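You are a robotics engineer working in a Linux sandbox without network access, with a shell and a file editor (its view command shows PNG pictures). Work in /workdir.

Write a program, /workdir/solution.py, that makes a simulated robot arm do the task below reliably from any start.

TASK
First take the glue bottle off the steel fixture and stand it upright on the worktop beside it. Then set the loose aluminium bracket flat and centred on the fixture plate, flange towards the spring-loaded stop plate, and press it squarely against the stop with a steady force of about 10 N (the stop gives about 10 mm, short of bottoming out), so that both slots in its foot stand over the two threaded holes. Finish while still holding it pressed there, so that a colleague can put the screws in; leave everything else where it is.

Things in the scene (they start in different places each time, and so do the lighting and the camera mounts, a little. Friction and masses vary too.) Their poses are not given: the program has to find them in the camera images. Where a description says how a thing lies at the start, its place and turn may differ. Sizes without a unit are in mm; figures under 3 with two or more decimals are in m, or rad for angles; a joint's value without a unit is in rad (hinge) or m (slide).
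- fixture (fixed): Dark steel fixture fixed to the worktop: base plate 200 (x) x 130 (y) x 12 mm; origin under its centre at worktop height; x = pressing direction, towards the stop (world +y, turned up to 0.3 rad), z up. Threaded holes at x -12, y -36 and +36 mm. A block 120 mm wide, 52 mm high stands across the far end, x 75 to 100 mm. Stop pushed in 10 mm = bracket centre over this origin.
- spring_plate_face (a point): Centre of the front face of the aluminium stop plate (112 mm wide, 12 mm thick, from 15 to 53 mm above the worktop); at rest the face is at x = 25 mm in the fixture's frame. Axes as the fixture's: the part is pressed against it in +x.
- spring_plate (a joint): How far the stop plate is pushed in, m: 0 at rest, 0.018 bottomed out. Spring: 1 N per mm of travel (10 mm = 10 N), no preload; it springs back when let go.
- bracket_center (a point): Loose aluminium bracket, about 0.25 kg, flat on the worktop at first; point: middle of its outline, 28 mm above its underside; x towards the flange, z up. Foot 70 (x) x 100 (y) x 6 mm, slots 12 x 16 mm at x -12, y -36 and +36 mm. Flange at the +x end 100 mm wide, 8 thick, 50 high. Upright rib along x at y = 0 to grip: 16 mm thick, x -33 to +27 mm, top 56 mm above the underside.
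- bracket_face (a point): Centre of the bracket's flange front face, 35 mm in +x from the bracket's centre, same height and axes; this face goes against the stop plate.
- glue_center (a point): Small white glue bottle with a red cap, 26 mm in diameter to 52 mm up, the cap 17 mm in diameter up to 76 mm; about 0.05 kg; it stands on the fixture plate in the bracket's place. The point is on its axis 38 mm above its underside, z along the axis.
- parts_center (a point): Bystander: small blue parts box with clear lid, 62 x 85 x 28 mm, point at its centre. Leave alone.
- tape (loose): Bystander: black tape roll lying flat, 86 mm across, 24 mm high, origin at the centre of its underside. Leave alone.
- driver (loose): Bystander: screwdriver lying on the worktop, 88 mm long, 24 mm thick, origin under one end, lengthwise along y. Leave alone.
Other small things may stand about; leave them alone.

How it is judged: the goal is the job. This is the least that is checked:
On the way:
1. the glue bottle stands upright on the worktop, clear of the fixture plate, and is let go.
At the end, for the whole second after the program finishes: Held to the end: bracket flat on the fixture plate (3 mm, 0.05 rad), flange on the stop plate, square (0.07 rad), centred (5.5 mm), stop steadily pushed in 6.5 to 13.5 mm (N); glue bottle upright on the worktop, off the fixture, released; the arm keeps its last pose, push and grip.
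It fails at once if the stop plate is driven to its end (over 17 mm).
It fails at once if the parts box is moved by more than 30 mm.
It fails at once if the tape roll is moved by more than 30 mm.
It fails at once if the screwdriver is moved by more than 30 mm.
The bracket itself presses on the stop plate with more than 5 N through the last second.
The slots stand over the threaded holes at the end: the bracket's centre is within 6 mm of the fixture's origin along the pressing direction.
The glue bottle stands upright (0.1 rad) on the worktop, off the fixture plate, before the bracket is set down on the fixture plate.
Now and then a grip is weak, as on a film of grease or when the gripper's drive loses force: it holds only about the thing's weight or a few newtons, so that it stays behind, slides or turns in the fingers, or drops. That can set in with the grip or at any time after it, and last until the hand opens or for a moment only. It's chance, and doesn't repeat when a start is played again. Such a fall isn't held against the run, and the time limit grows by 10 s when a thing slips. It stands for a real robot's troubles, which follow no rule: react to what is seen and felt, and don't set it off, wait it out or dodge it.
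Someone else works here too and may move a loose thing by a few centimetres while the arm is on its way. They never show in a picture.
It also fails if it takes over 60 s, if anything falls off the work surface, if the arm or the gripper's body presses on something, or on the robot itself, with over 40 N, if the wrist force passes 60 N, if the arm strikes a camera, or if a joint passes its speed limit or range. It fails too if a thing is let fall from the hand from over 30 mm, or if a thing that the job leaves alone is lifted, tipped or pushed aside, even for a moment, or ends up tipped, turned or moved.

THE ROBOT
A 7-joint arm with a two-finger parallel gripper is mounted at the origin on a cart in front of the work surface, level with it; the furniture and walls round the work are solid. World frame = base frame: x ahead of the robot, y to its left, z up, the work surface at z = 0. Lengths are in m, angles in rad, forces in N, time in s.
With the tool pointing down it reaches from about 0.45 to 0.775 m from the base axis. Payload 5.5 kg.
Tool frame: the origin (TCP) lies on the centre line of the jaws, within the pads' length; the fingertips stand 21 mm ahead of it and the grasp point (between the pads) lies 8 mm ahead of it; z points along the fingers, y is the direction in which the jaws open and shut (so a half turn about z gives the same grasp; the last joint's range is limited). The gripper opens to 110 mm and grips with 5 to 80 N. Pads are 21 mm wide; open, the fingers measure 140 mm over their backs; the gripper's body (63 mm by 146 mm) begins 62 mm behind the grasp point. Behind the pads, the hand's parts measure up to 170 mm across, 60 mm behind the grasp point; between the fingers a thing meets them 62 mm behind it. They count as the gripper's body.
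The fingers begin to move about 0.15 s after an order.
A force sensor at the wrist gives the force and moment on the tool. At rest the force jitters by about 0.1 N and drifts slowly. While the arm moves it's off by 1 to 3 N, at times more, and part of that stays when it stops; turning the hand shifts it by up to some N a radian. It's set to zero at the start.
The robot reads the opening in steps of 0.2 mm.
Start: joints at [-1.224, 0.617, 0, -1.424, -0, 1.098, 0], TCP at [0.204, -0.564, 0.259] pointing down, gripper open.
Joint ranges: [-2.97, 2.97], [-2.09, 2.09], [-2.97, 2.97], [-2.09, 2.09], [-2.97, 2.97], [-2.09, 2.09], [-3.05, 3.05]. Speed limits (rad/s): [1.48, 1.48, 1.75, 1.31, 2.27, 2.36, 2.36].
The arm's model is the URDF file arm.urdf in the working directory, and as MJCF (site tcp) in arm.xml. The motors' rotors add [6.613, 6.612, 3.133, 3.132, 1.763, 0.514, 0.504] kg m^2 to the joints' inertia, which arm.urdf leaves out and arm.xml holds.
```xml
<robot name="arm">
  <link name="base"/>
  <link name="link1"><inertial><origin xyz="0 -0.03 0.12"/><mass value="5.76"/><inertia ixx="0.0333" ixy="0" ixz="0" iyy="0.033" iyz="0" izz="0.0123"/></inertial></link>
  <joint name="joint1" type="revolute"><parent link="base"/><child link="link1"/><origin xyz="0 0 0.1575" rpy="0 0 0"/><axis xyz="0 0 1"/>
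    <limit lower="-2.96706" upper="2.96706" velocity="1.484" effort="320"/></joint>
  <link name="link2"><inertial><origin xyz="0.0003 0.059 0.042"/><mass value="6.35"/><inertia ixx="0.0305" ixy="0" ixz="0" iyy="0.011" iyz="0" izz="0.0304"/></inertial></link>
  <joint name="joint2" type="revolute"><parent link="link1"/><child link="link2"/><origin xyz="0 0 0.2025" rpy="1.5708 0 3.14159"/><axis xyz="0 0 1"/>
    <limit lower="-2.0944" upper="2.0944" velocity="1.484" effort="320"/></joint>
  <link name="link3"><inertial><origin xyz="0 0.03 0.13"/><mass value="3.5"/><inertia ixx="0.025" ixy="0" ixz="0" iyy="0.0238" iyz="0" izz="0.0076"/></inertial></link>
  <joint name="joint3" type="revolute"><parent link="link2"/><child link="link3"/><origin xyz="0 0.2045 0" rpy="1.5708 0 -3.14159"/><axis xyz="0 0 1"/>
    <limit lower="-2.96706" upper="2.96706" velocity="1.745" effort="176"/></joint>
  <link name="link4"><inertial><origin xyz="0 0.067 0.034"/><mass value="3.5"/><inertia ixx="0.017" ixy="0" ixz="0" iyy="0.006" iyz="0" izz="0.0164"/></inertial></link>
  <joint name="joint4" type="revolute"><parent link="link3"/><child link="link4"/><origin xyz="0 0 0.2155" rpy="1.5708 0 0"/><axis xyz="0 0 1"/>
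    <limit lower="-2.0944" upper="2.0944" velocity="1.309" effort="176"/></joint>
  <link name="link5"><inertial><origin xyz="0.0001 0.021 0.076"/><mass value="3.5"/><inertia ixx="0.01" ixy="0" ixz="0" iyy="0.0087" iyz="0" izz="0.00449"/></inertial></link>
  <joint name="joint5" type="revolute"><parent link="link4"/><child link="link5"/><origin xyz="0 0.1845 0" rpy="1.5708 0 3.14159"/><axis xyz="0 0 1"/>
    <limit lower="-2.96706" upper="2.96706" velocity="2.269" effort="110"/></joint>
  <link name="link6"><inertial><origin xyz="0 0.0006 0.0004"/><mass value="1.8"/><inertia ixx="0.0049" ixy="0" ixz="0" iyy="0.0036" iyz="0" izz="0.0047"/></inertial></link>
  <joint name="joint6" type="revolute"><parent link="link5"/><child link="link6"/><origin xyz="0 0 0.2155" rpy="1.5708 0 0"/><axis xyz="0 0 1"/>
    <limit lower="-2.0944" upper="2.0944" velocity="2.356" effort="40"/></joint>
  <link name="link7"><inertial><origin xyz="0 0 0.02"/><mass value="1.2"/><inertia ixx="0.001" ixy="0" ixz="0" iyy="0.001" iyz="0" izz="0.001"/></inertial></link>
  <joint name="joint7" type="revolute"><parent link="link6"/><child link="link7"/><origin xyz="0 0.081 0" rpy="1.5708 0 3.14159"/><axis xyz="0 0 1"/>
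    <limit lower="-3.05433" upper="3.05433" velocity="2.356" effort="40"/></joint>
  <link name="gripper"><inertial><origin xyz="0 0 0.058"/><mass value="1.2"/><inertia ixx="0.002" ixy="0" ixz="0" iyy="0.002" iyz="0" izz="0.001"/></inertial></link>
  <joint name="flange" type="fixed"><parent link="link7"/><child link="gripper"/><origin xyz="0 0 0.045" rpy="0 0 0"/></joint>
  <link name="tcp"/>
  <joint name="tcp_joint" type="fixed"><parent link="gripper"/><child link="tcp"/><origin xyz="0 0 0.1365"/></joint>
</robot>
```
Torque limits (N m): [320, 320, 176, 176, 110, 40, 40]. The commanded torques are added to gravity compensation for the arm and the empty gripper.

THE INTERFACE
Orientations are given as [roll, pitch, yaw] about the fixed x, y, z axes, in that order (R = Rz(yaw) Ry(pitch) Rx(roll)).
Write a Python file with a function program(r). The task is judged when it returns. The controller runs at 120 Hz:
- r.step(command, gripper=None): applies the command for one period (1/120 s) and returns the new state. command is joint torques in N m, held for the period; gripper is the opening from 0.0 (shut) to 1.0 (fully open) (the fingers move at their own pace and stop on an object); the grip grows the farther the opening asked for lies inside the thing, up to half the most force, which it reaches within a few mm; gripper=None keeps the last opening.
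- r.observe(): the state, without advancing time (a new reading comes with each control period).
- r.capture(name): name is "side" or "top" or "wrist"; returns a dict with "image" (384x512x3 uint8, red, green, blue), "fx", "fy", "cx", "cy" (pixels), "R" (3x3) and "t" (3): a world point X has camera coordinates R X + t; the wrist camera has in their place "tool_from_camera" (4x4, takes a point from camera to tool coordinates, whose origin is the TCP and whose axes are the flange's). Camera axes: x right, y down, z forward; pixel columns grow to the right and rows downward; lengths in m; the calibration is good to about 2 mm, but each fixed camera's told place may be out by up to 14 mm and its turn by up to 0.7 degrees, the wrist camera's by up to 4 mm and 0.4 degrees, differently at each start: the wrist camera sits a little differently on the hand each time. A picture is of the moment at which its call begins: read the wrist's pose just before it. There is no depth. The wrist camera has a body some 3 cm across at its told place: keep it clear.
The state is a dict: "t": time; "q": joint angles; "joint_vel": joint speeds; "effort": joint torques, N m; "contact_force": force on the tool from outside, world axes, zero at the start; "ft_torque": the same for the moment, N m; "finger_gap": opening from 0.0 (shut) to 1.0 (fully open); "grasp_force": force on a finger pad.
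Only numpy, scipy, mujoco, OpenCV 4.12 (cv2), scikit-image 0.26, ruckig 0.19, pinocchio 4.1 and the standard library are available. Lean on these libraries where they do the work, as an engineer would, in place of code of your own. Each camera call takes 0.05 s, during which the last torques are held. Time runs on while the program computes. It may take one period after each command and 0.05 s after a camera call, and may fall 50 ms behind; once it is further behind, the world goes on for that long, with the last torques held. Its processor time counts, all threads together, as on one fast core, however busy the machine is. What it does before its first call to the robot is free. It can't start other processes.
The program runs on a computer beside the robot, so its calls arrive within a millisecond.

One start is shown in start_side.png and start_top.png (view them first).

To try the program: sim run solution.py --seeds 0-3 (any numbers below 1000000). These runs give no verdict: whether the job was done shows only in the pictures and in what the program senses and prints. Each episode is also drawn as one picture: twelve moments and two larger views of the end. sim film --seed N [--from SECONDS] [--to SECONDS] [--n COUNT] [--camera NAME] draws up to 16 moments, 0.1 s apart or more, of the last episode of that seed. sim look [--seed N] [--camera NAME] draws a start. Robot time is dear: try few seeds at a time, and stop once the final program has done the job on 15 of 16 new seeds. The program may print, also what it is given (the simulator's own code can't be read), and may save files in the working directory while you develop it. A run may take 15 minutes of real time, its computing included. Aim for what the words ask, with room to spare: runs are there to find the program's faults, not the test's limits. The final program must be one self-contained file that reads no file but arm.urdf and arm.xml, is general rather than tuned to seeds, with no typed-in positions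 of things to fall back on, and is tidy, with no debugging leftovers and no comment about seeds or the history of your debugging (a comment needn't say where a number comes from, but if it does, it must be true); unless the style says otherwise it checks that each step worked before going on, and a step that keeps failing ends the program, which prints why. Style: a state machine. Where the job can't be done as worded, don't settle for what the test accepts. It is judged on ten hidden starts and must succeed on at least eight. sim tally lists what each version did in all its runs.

View /workdir/start_side.png

View /workdir/start_top.png

```bash
cd /workdir; ls -la; cat arm.xml; sim --help; nproc; python -V
```

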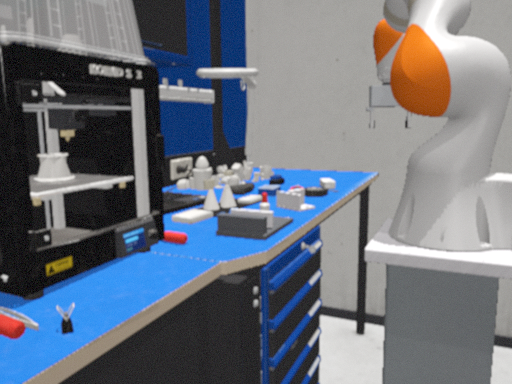

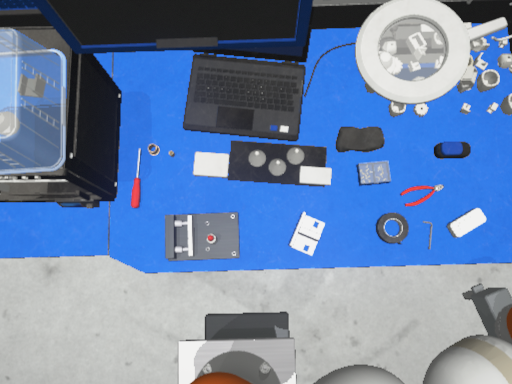

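```text
total 584
drwxr-xr-x  3 agent agent   4096 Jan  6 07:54 .
drwxr-xr-x 23 root  root    4096 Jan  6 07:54 ..
-rw-r--r--  1 agent agent   3287 Jan  1  1970 arm.urdf
-rw-r--r--  1 agent agent   2241 Jan  1  1970 arm.xml
drwxr-xr-x  2 agent agent   4096 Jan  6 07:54 pics
-rw-r--r--  1 agent agent 343799 Jan  1  1970 start_side.png
-rw-r--r--  1 agent agent 230809 Jan  1  1970 start_top.png
<mujoco model="arm">
  <compiler angle="radian" eulerseq="XYZ"/>
  <worldbody>
    <body name="link1" pos="0 0 0.1575" euler="0 0 0">
      <joint name="joint1" axis="0 0 1" range="-2.96706 2.96706" armature="6.61"/>
      <inertial pos="0 -0.03 0.12" mass="5.76" fullinertia="0.0333 0.033 0.0123 0 0 0"/>
      <body name="link2" pos="0 0 0.2025" euler="1.5708 0 3.14159">
        <joint name="joint2" axis="0 0 1" range="-2.0944 2.0944" armature="6.61"/>
        <inertial pos="0.0003 0.059 0.042" mass="6.35" fullinertia="0.0305 0.011 0.0304 0 0 0"/>
        <body name="link3" pos="0 0.2045 0" euler="1.5708 0 -3.14159">
          <joint name="joint3" axis="0 0 1" range="-2.96706 2.96706" armature="3.13"/>
          <inertial pos="0 0.03 0.13" mass="3.5" fullinertia="0.025 0.0238 0.0076 0 0 0"/>
          <body name="link4" pos="0 0 0.2155" euler="1.5708 0 0">
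            <joint name="joint4" axis="0 0 1" range="-2.0944 2.0944" armature="3.13"/>
            <inertial pos="0 0.067 0.034" mass="3.5" fullinertia="0.017 0.006 0.0164 0 0 0"/>
            <body name="link5" pos="0 0.1845 0" euler="1.5708 0 3.14159">
              <joint name="joint5" axis="0 0 1" range="-2.96706 2.96706" armature="1.76"/>
              <inertial pos="0.0001 0.021 0.076" mass="3.5" fullinertia="0.01 0.0087 0.00449 0 0 0"/>
              <body name="link6" pos="0 0 0.2155" euler="1.5708 0 0">
                <joint name="joint6" axis="0 0 1" range="-2.0944 2.0944" armature="0.514"/>
                <inertial pos="0 0.0006 0.0004" mass="1.8" fullinertia="0.0049 0.0036 0.0047 0 0 0"/>
                <body name="link7" pos="0 0.081 0" euler="1.5708 0 3.14159">
                  <joint name="joint7" axis="0 0 1" range="-3.05433 3.05433" armature="0.504"/>
                  <inertial pos="0 0 0.02" mass="1.2" fullinertia="0.001 0.001 0.001 0 0 0"/>
                  <body name="gripper" pos="0 0 0.045" euler="0 0 0">
                    <inertial pos="0 0 0.058" mass="1.2" diaginertia="0.002 0.002 0.001"/>
                    <site name="tcp" pos="0 0 0.1365"/>
                  </body>
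                </body>
              </body>
            </body>
          </body>
        </body>
      </body>
    </body>
  </worldbody>
</mujoco>usage: sim [-h] {run,look,film,tally} ...

positional arguments:
  {run,look,film,tally}

options:
  -h, --help            show this help message and exit
4
Python 3.13.15
```

```bash
cd /workdir; for c in run look film tally; do sim $c --help; done; for s in 0 1 2 3 4 5; do sim look --seed $s --camera top; done; ls pics
```

```text
usage: sim run [-h] [--seeds SEEDS] [--film] program

positional arguments:
  program

options:
  -h, --help     show this help message and exit
  --seeds SEEDS
  --film
usage: sim look [-h] [--seed SEED] [--camera CAMERA]

options:
  -h, --help       show this help message and exit
  --seed SEED
  --camera CAMERA
usage: sim film [-h] [--seed SEED] [--from START] [--to STOP] [--n N]
                [--camera CAMERA]

options:
  -h, --help       show this help message and exit
  --seed SEED
  --from START
  --to STOP
  --n N
  --camera CAMERA
usage: sim tally [-h] [program]

positional arguments:
  program

options:
  -h, --help  show this help message and exit
picture: /workdir/pics/look_1.png
picture: /workdir/pics/look_2.png
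picture: /workdir/pics/look_3.png
picture: /workdir/pics/look_4.png
picture: /workdir/pics/look_5.png
picture: /workdir/pics/look_6.png
look_1.png
look_2.png
look_3.png
look_4.png
look_5.png
look_6.png
```

```bash
cd /workdir; sim look --seed 0 --camera wrist; python -c "
import cv2,numpy as np
ims=[cv2.imread(f'pics/look_{i}.png') for i in range(1,7)]
print(ims[0].shape)
cv2.imwrite('m.png',np.vstack([np.hstack(ims[:3]),np.hstack(ims[3:])]))"
```

View /workdir/m.png

View /workdir/pics/look_7.png

```text
picture: /workdir/pics/look_7.png
(384, 512, 3)
```

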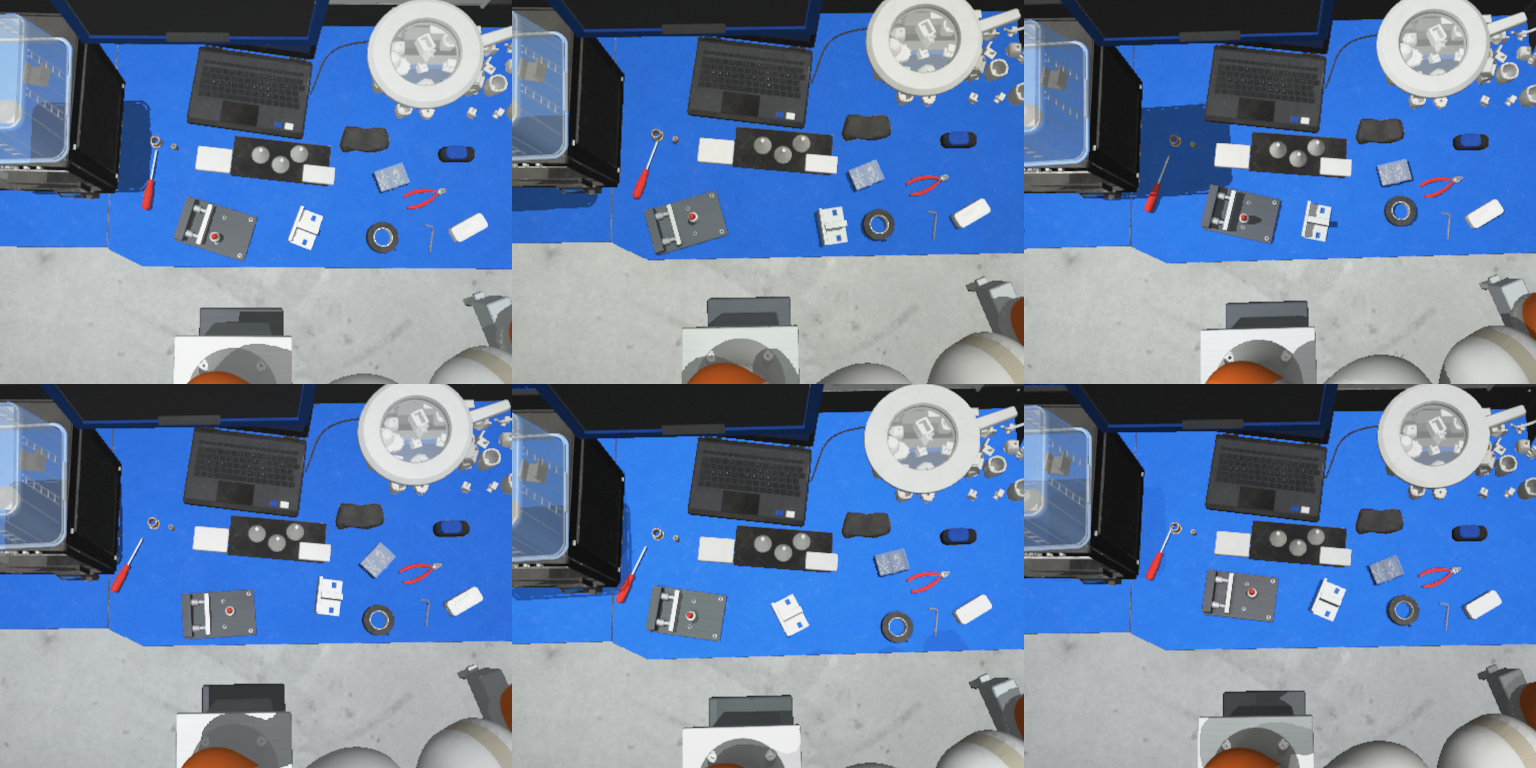

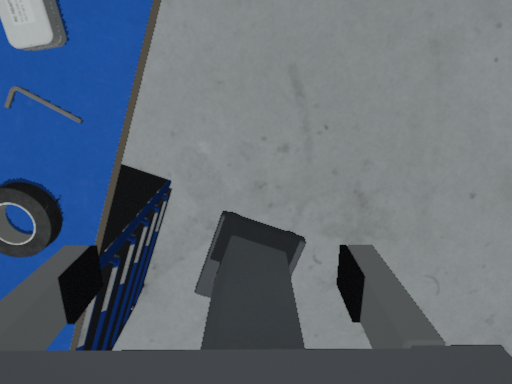

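```bash
cd /workdir; mkdir -p d; cat > p0.py <<'E'
import numpy as np, pickle
def program(r):
    np.set_printoptions(precision=4,suppress=True)
    print(r.observe())
    for n in ['top','side','wrist']:
        c=r.capture(n); print(n,{k:v for k,v in c.items() if k!='image'})
        pickle.dump(c,open(f'd/p0_{n}.pkl','wb'))
    for i in range(30): s=r.step(np.zeros(7),0.0)
    print(s)
    for i in range(20):
        for k in range(6): s=r.step(np.zeros(7),0.0)
        print(round(s['t'],3),s['finger_gap'],s['grasp_force'])
E
sim run p0.py --seeds 0; ls d
```

```text
seed 0: ran (2.7 s)
  peaks (forces smoothed over 0.04 s; joint_speed as a share of its limit): {'wrist_N': 0.47, 'joint_speed': 0.01}
  printed:
    {'t': 0.0, 'q': array([-1.224 ,  0.6179,  0.    , -1.4248,  0.    ,  1.0983,  0.    ]), 'joint_vel': array([-0.0014, -0.0006, -0.0012, -0.    ,  0.0007,  0.0022,  0.0002]), 'effort': array([ -0.0078, -60.2263,  -0.4904,  24.7091,  -0.6367,  -0.0006,
             0.0074]), 'contact_force': array([0., 0., 0.]), 'ft_torque': array([-0.0016, -0.0011, -0.0025]), 'grasp_force': 0.0, 'finger_gap': 1.0009683257918554}
    top {'fx': 484.7704146002564, 'fy': 484.7704146002564, 'cx': 256.2037236444158, 'cy': 198.99749019419002, 'R': array([[-0.0031, -1.    ,  0.0014],
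           [-0.9897,  0.0028, -0.1433],
           [ 0.1433, -0.0019, -0.9897]]), 't': array([-0.0595,  0.53  ,  1.3026])}
    side {'fx': 448.2934832840031, 'fy': 448.2934832840031, 'cx': 250.44153357646587, 'cy': 189.89326258123984, 'R': array([[-0.9112, -0.4118, -0.0114],
           [-0.0554,  0.1499, -0.9872],
           [ 0.4082, -0.8989, -0.1594]]), 't': array([0.4254, 0.0884, 1.0588])}
    wrist {'fx': 332.2018428644095, 'fy': 332.2018428644095, 'cx': 253.92285392434505, 'cy': 189.15359623015334, 'tool_from_camera': array([[ 0.0008,  0.9531,  0.3028, -0.0781],
           [-1.    ,  0.0009, -0.0004, -0.0172],
           [-0.0007, -0.3028,  0.9531, -0.1148],
           [ 0.    ,  0.    ,  0.    ,  1.    ]])}
    {'t': 0.4, 'q': array([-1.224 ,  0.6179,  0.    , -1.4248,  0.    ,  1.0982, -0.    ]), 'joint_vel': array([ 0.0002,  0.0012, -0.0006,  0.0002,  0.0003, -0.0007, -0.0002]), 'effort': array([  0.0037, -60.2287,  -0.4992,  24.7178,  -0.648 ,  -0.007 ,
             0.0032]), 'contact_force': array([0.0201, 0.0389, 0.1473]), 'ft_torque': array([0.0046, 0.0029, 0.0031]), 'grasp_force': 0.0, 'finger_gap': 0.7647149321266968}
    0.45 0.5885610859728506 0.0
    0.5 0.4020452488687783 0.0
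    0.55 0.21345701357466063 0.0
    0.6 0.0766787330316742 0.0
    0.65 0.026941176470588236 0.0
    0.7 0.008289592760180996 0.0
    0.75 0.004144796380090498 0.0
    0.8 0.004144796380090498 0.0
    0.85 0.004144796380090498 0.0
    0.9 0.004144796380090498 0.0
    0.95 0.004144796380090498 0.0
    1.0 0.004144796380090498 0.0
    1.05 0.004144796380090498 0.0
    1.1 0.004144796380090498 0.0
    1.15 0.004144796380090498 0.0
    1.2 0.004144796380090498 0.0
    1.25 0.004144796380090498 0.0
    1.3 0.004144796380090498 0.0
    1.35 0.004144796380090498 0.0
    1.4 0.004144796380090498 0.0
seed 0 drawn, picture: /workdir/pics/film_1_0.png
1 run
p0_side.pkl
p0_top.pkl
p0_wrist.pkl
```

```bash
cd /workdir; cat > base.py <<'E'
import numpy as np, mujoco, cv2, pickle
from scipy.spatial.transform import Rotation as Rot
DT=1/120
def down(yaw):
    c,s=np.cos(yaw),np.sin(yaw)
    return np.array([[c,s,0],[s,-c,0],[0,0,-1.]])
class Arm:
    def __init__(s,r):
        s.r=r; s.m=mujoco.MjModel.from_xml_path('arm.xml'); s.m.opt.gravity[:]=0; s.d=mujoco.MjData(s.m)
        s.s=r.observe(); s.qd=s.s['q'].copy(); s.vd=np.zeros(7); s.I=np.zeros(7); s.g=1.0; s.log=[]
    def fk(s,q):
        s.d.qpos[:]=q; mujoco.mj_kinematics(s.m,s.d); mujoco.mj_comPos(s.m,s.d)
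        return s.d.site_xpos[0].copy(), s.d.site_xmat[0].reshape(3,3).copy()
    def ik(s,p,R,q,n=2):
        q=q.copy(); J=np.zeros((6,7))
        for _ in range(n):
            p0,R0=s.fk(q); mujoco.mj_jacSite(s.m,s.d,J[:3],J[3:],0)
            e=np.r_[p-p0,Rot.from_matrix(R@R0.T).as_rotvec()]
            Jp=J.T@np.linalg.inv(J@J.T+1e-6*np.eye(6))
            z=np.zeros(7); z[2]=-0.02*q[2]
            q+=Jp@e+z-Jp@(J@z)
        return q
    def step(s,qd):
        vd=(qd-s.qd)/DT; ad=(vd-s.vd)/DT
        q,v=s.s['q'],s.s['joint_vel']; e=s.qd-q; w=25
        s.I+=e*DT
        s.d.qpos[:]=q; s.d.qvel[:]=v; s.d.qacc[:]=ad+w*w*e+2*w*0.9*((vd+s.vd)/2-v)+w**3*0.15*s.I
        mujoco.mj_inverse(s.m,s.d); tau=s.d.qfrc_inverse.copy()
        s.log.append(np.r_[s.s['t'],q,s.qd,tau,s.s['contact_force'],s.s['ft_torque'],s.s['finger_gap'],s.s['grasp_force'],v])
        s.qd,s.vd=qd,vd
        s.s=s.r.step(tau,s.g)
    def wait(s,T):
        for _ in range(int(T/DT)): s.step(s.qd)
    def move(s,p,R,T):
        p0,R0=s.fk(s.qd); rv=Rot.from_matrix(R@R0.T).as_rotvec(); n=int(T/DT); p=np.array(p)
        for i in range(1,n+1):
            u=i/n; u=u**3*(10-15*u+6*u*u)
            s.step(s.ik(p0+u*(p-p0),Rot.from_rotvec(u*rv).as_matrix()@R0,s.qd))
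    def movej(s,p,R,T):
        p0,R0=s.fk(s.qd); rv=Rot.from_matrix(R@R0.T).as_rotvec(); q=s.qd.copy(); q0=q.copy()
        q[0]=np.arctan2(p[1],p[0]); q=s.ik(np.array(p),R,q,30); n=int(T/DT)
        for i in range(1,n+1):
            u=i/n; u=u**3*(10-15*u+6*u*u); s.step(q0+u*(q-q0))
    def snap(s,n='wrist'):
        p,R=s.fk(s.s['q']); c=s.r.capture(n); c['p']=p; c['Rt']=R; c['time']=s.s['t']; s.s=s.r.observe(); return c
E
cat > t.py <<'E'
import pickle,cv2,numpy as np
c=pickle.load(open('d/p0_top.pkl','rb'))
def ortho(c,img,z,res=0.001):
    xs=np.arange(0.85,0.35,-res); ys=np.arange(0.4,-0.6,-res)
    X,Y=np.meshgrid(xs,ys,indexing='ij'); P=np.stack([X,Y,X*0+z],-1)@c['R'].T+c['t']
    return cv2.remap(img,(P[...,0]/P[...,2]*c['fx']+c['cx']).astype('f4'),(P[...,1]/P[...,2]*c['fy']+c['cy']).astype('f4'),cv2.INTER_CUBIC)
cv2.imwrite('m.png',ortho(c,c['image'][...,::-1],0.01))
E
python t.py
```

View /workdir/m.png

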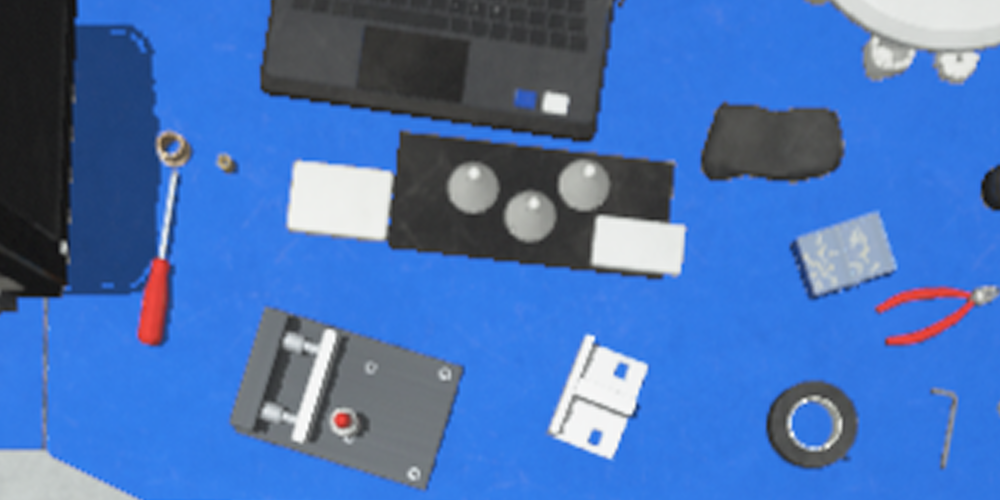

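```bash
cd /workdir; (cat base.py; cat <<'E'
def program(r):
    a=Arm(r); C=[a.snap('top')]; Y=np.pi/2
    a.movej([0.47,-0.2,0.2],down(Y),2.2); a.wait(.2); C.append(a.snap())
    for p,y in [([0.46,-0.2,0.1],Y-.3),([0.47,-0.08,0.15],Y),([0.47,0.05,0.2],Y),([0.46,0.05,0.12],Y-.3),([0.46,0.05,0.15],Y+1.5),([0.46,0.05,0.15],Y+3)]:
        a.move(p,down(y),1.4); a.wait(.2); C.append(a.snap()); print(a.s['q'].round(2),a.s['contact_force'].round(2))
    C.append(a.snap('top'));C.append(a.snap('side'))
    pickle.dump((C,np.array(a.log)),open('d/p1.pkl','wb'))
E
) > p1.py; sim run p1.py --seeds 0; python -c "
import pickle,cv2,numpy as np
np.set_printoptions(precision=4,suppress=True,linewidth=150)
C,L=pickle.load(open('d/p1.pkl','rb'))
ims=[c['image'][...,::-1] for c in C[1:]]
cv2.imwrite('m.png',np.vstack([np.hstack(ims[i:i+3]) for i in (0,3,6)]))
print(np.abs(L[:,1:8]-L[:,8:15]).max(0)); print(L[::40,1:8]-L[::40,8:15]); print(L[::40,15:25])"
```

View /workdir/m.png

```text
seed 0: ran (13.8 s)
  peaks (forces smoothed over 0.04 s; joint_speed as a share of its limit): {'wrist_N': 3.68, 'joint_speed': 0.92}
  printed:
    [-0.38  0.68 -0.04 -1.83  0.04  0.63  1.43] [ 0.33 -0.12 -0.02]
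    [-0.19  0.55  0.02 -1.89 -0.02  0.7   1.42] [ 0.23 -0.18 -0.25]
    [ 0.1   0.45  0.01 -1.88 -0.01  0.81  1.68] [ 0.3  -0.05  0.02]
    [ 0.13  0.59 -0.02 -1.94  0.02  0.61  1.96] [ 0.44 -0.12  0.05]
    [-0.01  0.53  0.15 -1.93 -0.12  0.69  0.28] [-1.47 -0.15 -0.05]
    [ 0.    0.53  0.13 -1.93 -0.11  0.68 -1.23] [-1.22 -1.73 -0.08]
seed 0 drawn, picture: /workdir/pics/film_2_0.png
1 run
[0.001  0.0002 0.0012 0.0001 0.0009 0.0002 0.0013]
[[ 0.      0.     -0.      0.     -0.      0.     -0.    ]
 [-0.      0.      0.      0.      0.      0.     -0.0001]
 [-0.0001  0.      0.0001  0.     -0.      0.0001 -0.0002]
 [-0.0001  0.      0.0001  0.     -0.      0.     -0.0002]
 [-0.0001  0.      0.      0.      0.      0.     -0.    ]
 [ 0.0001  0.     -0.0001 -0.     -0.     -0.0001  0.0001]
 [ 0.0001 -0.     -0.0001 -0.      0.     -0.0001  0.0002]
 [ 0.0001  0.     -0.     -0.      0.     -0.      0.0001]
 [ 0.0001 -0.     -0.0001  0.      0.0001  0.0001 -0.0001]
 [-0.     -0.      0.0001 -0.     -0.      0.0001 -0.0001]
 [-0.     -0.      0.      0.     -0.      0.      0.    ]
 [-0.      0.      0.      0.      0.     -0.0001  0.0001]
 [-0.     -0.     -0.0001 -0.0001  0.     -0.0001  0.0001]
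 [ 0.      0.      0.      0.0001 -0.     -0.      0.    ]
 [-0.0001  0.      0.      0.      0.     -0.      0.    ]
 [-0.      0.      0.     -0.     -0.     -0.      0.    ]
 [-0.     -0.     -0.     -0.     -0.      0.     -0.    ]
 [ 0.      0.0001 -0.     -0.      0.0001  0.     -0.    ]
 [-0.      0.      0.      0.     -0.     -0.0001 -0.0001]
 [-0.      0.      0.0001  0.      0.     -0.     -0.0002]
 [ 0.      0.     -0.     -0.     -0.     -0.      0.    ]
 [ 0.0001 -0.     -0.     -0.     -0.      0.0001  0.0001]
 [ 0.     -0.      0.      0.     -0.      0.      0.    ]
 [ 0.     -0.      0.     -0.      0.      0.0001 -0.0001]
 [ 0.     -0.     -0.      0.     -0.      0.0001 -0.0001]
 [-0.     -0.     -0.     -0.      0.     -0.0001  0.    ]
 [ 0.      0.     -0.     -0.      0.     -0.0001  0.0001]
 [ 0.      0.     -0.0001 -0.      0.0001 -0.      0.0002]
 [ 0.0001 -0.     -0.0001  0.      0.0001 -0.      0.0008]
 [-0.     -0.      0.     -0.     -0.     -0.      0.0004]
 [-0.0001  0.      0.0002 -0.     -0.0001  0.0001 -0.0005]
 [-0.0001  0.      0.0001  0.     -0.0001  0.     -0.0007]
 [-0.     -0.      0.      0.      0.      0.      0.0002]
 [ 0.0001 -0.     -0.0001  0.      0.0001 -0.      0.0006]
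 [-0.     -0.     -0.      0.     -0.      0.      0.0002]
 [-0.0001 -0.      0.0001  0.     -0.0001  0.     -0.0005]]
[[ -0.5162  -0.2861  -0.0864  -0.1924  -0.055   -0.012    0.0022  -0.0426  -0.0167   0.042 ]
 [  9.8659  -1.4413   0.735   -1.4443   0.3826  -0.1666   0.6656  -2.5082  -0.3733   1.0918]
 [ 11.3448  -0.8877   0.4607  -1.8632   0.4217  -0.074    0.7902  -2.0866  -2.1617   0.1485]
 [  5.2995  -0.5928  -0.4288  -1.48     0.2409   0.008    0.5212   0.3451  -0.2493   0.4299]
 [ -3.3188  -0.8103  -1.1147  -0.0555  -0.1981   0.048    0.0198   1.9073   2.49     0.1992]
 [ -8.5339  -0.37    -1.0566   0.8484  -0.3943   0.0867  -0.4147   1.3643   2.6609  -0.4061]
 [ -6.0656   0.3644  -0.5149   0.7964  -0.2247   0.1047  -0.4001   1.1982   0.7885  -0.1315]
 [ -0.2437  -0.0798  -0.1992   0.2533  -0.0532  -0.0032   0.0329   0.1312   0.0107  -0.403 ]
 [  2.6451   4.7822  -1.6463  -1.1082   0.6684  -0.3845   0.3579   1.1963   1.0309  -0.1166]
 [  0.3309   2.7859  -1.0684  -0.0851   0.3283  -0.188    0.229    1.4145   1.1689   0.9697]
 [  0.012   -2.5193   0.446    0.8187  -0.2902   0.1795  -0.1777   0.1496  -0.0214   0.3658]
 [ -0.0717  -3.3135   0.1383   0.4873  -0.118    0.2349  -0.2181   0.5011  -0.392   -0.4185]
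 [-40.4672  -0.4931  23.7479   0.74   -14.4884  -0.1016   3.2732   0.3338  -0.1207  -0.0215]
 [  5.102   -4.2744   1.189   -1.1846  -0.0924   0.1357  -0.0826   0.2429  -0.5405  -0.9602]
 [  2.1447  -0.6446   0.099   -0.0232   0.1607   0.1333  -0.0375   0.4826  -0.7804  -0.9287]
 [ -3.5863   2.5007  -1.5821   0.6171   0.2774  -0.0791  -0.013   -1.7467  -0.1586  -1.0546]
 [ -2.1411   1.32    -0.5626  -0.1435   0.0698  -0.0565   0.0226   0.1044  -0.0717   0.0734]
 [  2.6703  -1.2305   0.6965  -0.1056  -0.0643   0.071    0.2181   0.258   -0.7131  -0.2214]
 [  6.6805  -2.8106   1.3259   0.1535  -0.024    0.2521   0.4903   0.0225  -1.0773   0.1495]
 [ -0.1646   1.0013  -0.29     0.8922  -0.0641   0.0746   0.163   -1.0467  -1.1267   0.2339]
 [ -5.3113   2.0025  -1.1535  -0.2542   0.0405  -0.1222  -0.2976   0.4248   0.9264   1.4577]
 [-15.4574  -0.3344   8.7257   0.1699  -3.0439  -0.0268   0.7521   0.1725   0.2915  -0.0616]
 [  0.7406   2.9378  -0.4418  -0.9476   0.1365  -0.2065   0.3426   0.8468   0.0749   0.1384]
 [  0.6307   3.1651   0.0145  -0.9623   0.2001  -0.3283   0.453   -0.0091   1.7195   1.2242]
 [ -1.0416  -0.9163   0.0605   0.1865   0.0066   0.0219  -0.0197   0.6609  -0.9737  -0.0619]
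 [ -0.6327  -3.8649   0.6678   0.913   -0.3383   0.2268  -0.3237   0.5393  -0.0568  -1.3037]
 [ -0.432   -0.9887  -0.0647   0.1753  -0.0389  -0.0285  -0.0358   0.3894  -0.1565   0.005 ]
 [ -6.1392  -1.3443   3.2701   0.0347  -1.7936   0.1182  -2.255    0.3277  -0.5369  -0.6531]
 [ -1.5915  -0.7274   1.4074   0.0918  -0.2171   0.0982  -2.3271   1.8832  -0.927    0.3064]
 [  5.8718   0.6906  -3.2382  -0.2047   1.641   -0.0202   0.3208  -3.1077   0.8924  -1.4502]
 [  5.7411   0.1729  -3.1136  -0.0814   1.3038  -0.1354   1.8585  -0.9771  -0.7757   0.6692]
 [ -0.4206   0.5775   0.0226  -0.1542   0.0001   0.0226   0.0184  -0.9956  -0.381    0.0339]
 [ -6.3523   0.6494   3.2553  -0.0371  -1.5155   0.0305  -2.1428  -0.7535  -0.891    0.1338]
 [ -0.9552   0.4269   0.7298  -0.039   -0.2563   0.0175  -1.5208  -1.9956  -1.212    0.4599]
 [  4.2114  -0.2285  -2.629   -0.2708   1.3261  -0.0153   0.7719  -1.2569  -2.8481   1.3113]
 [  2.7331   0.0454  -1.7061   0.1452   0.7019   0.0009   1.3202  -1.0546  -2.291   -0.6929]]
```

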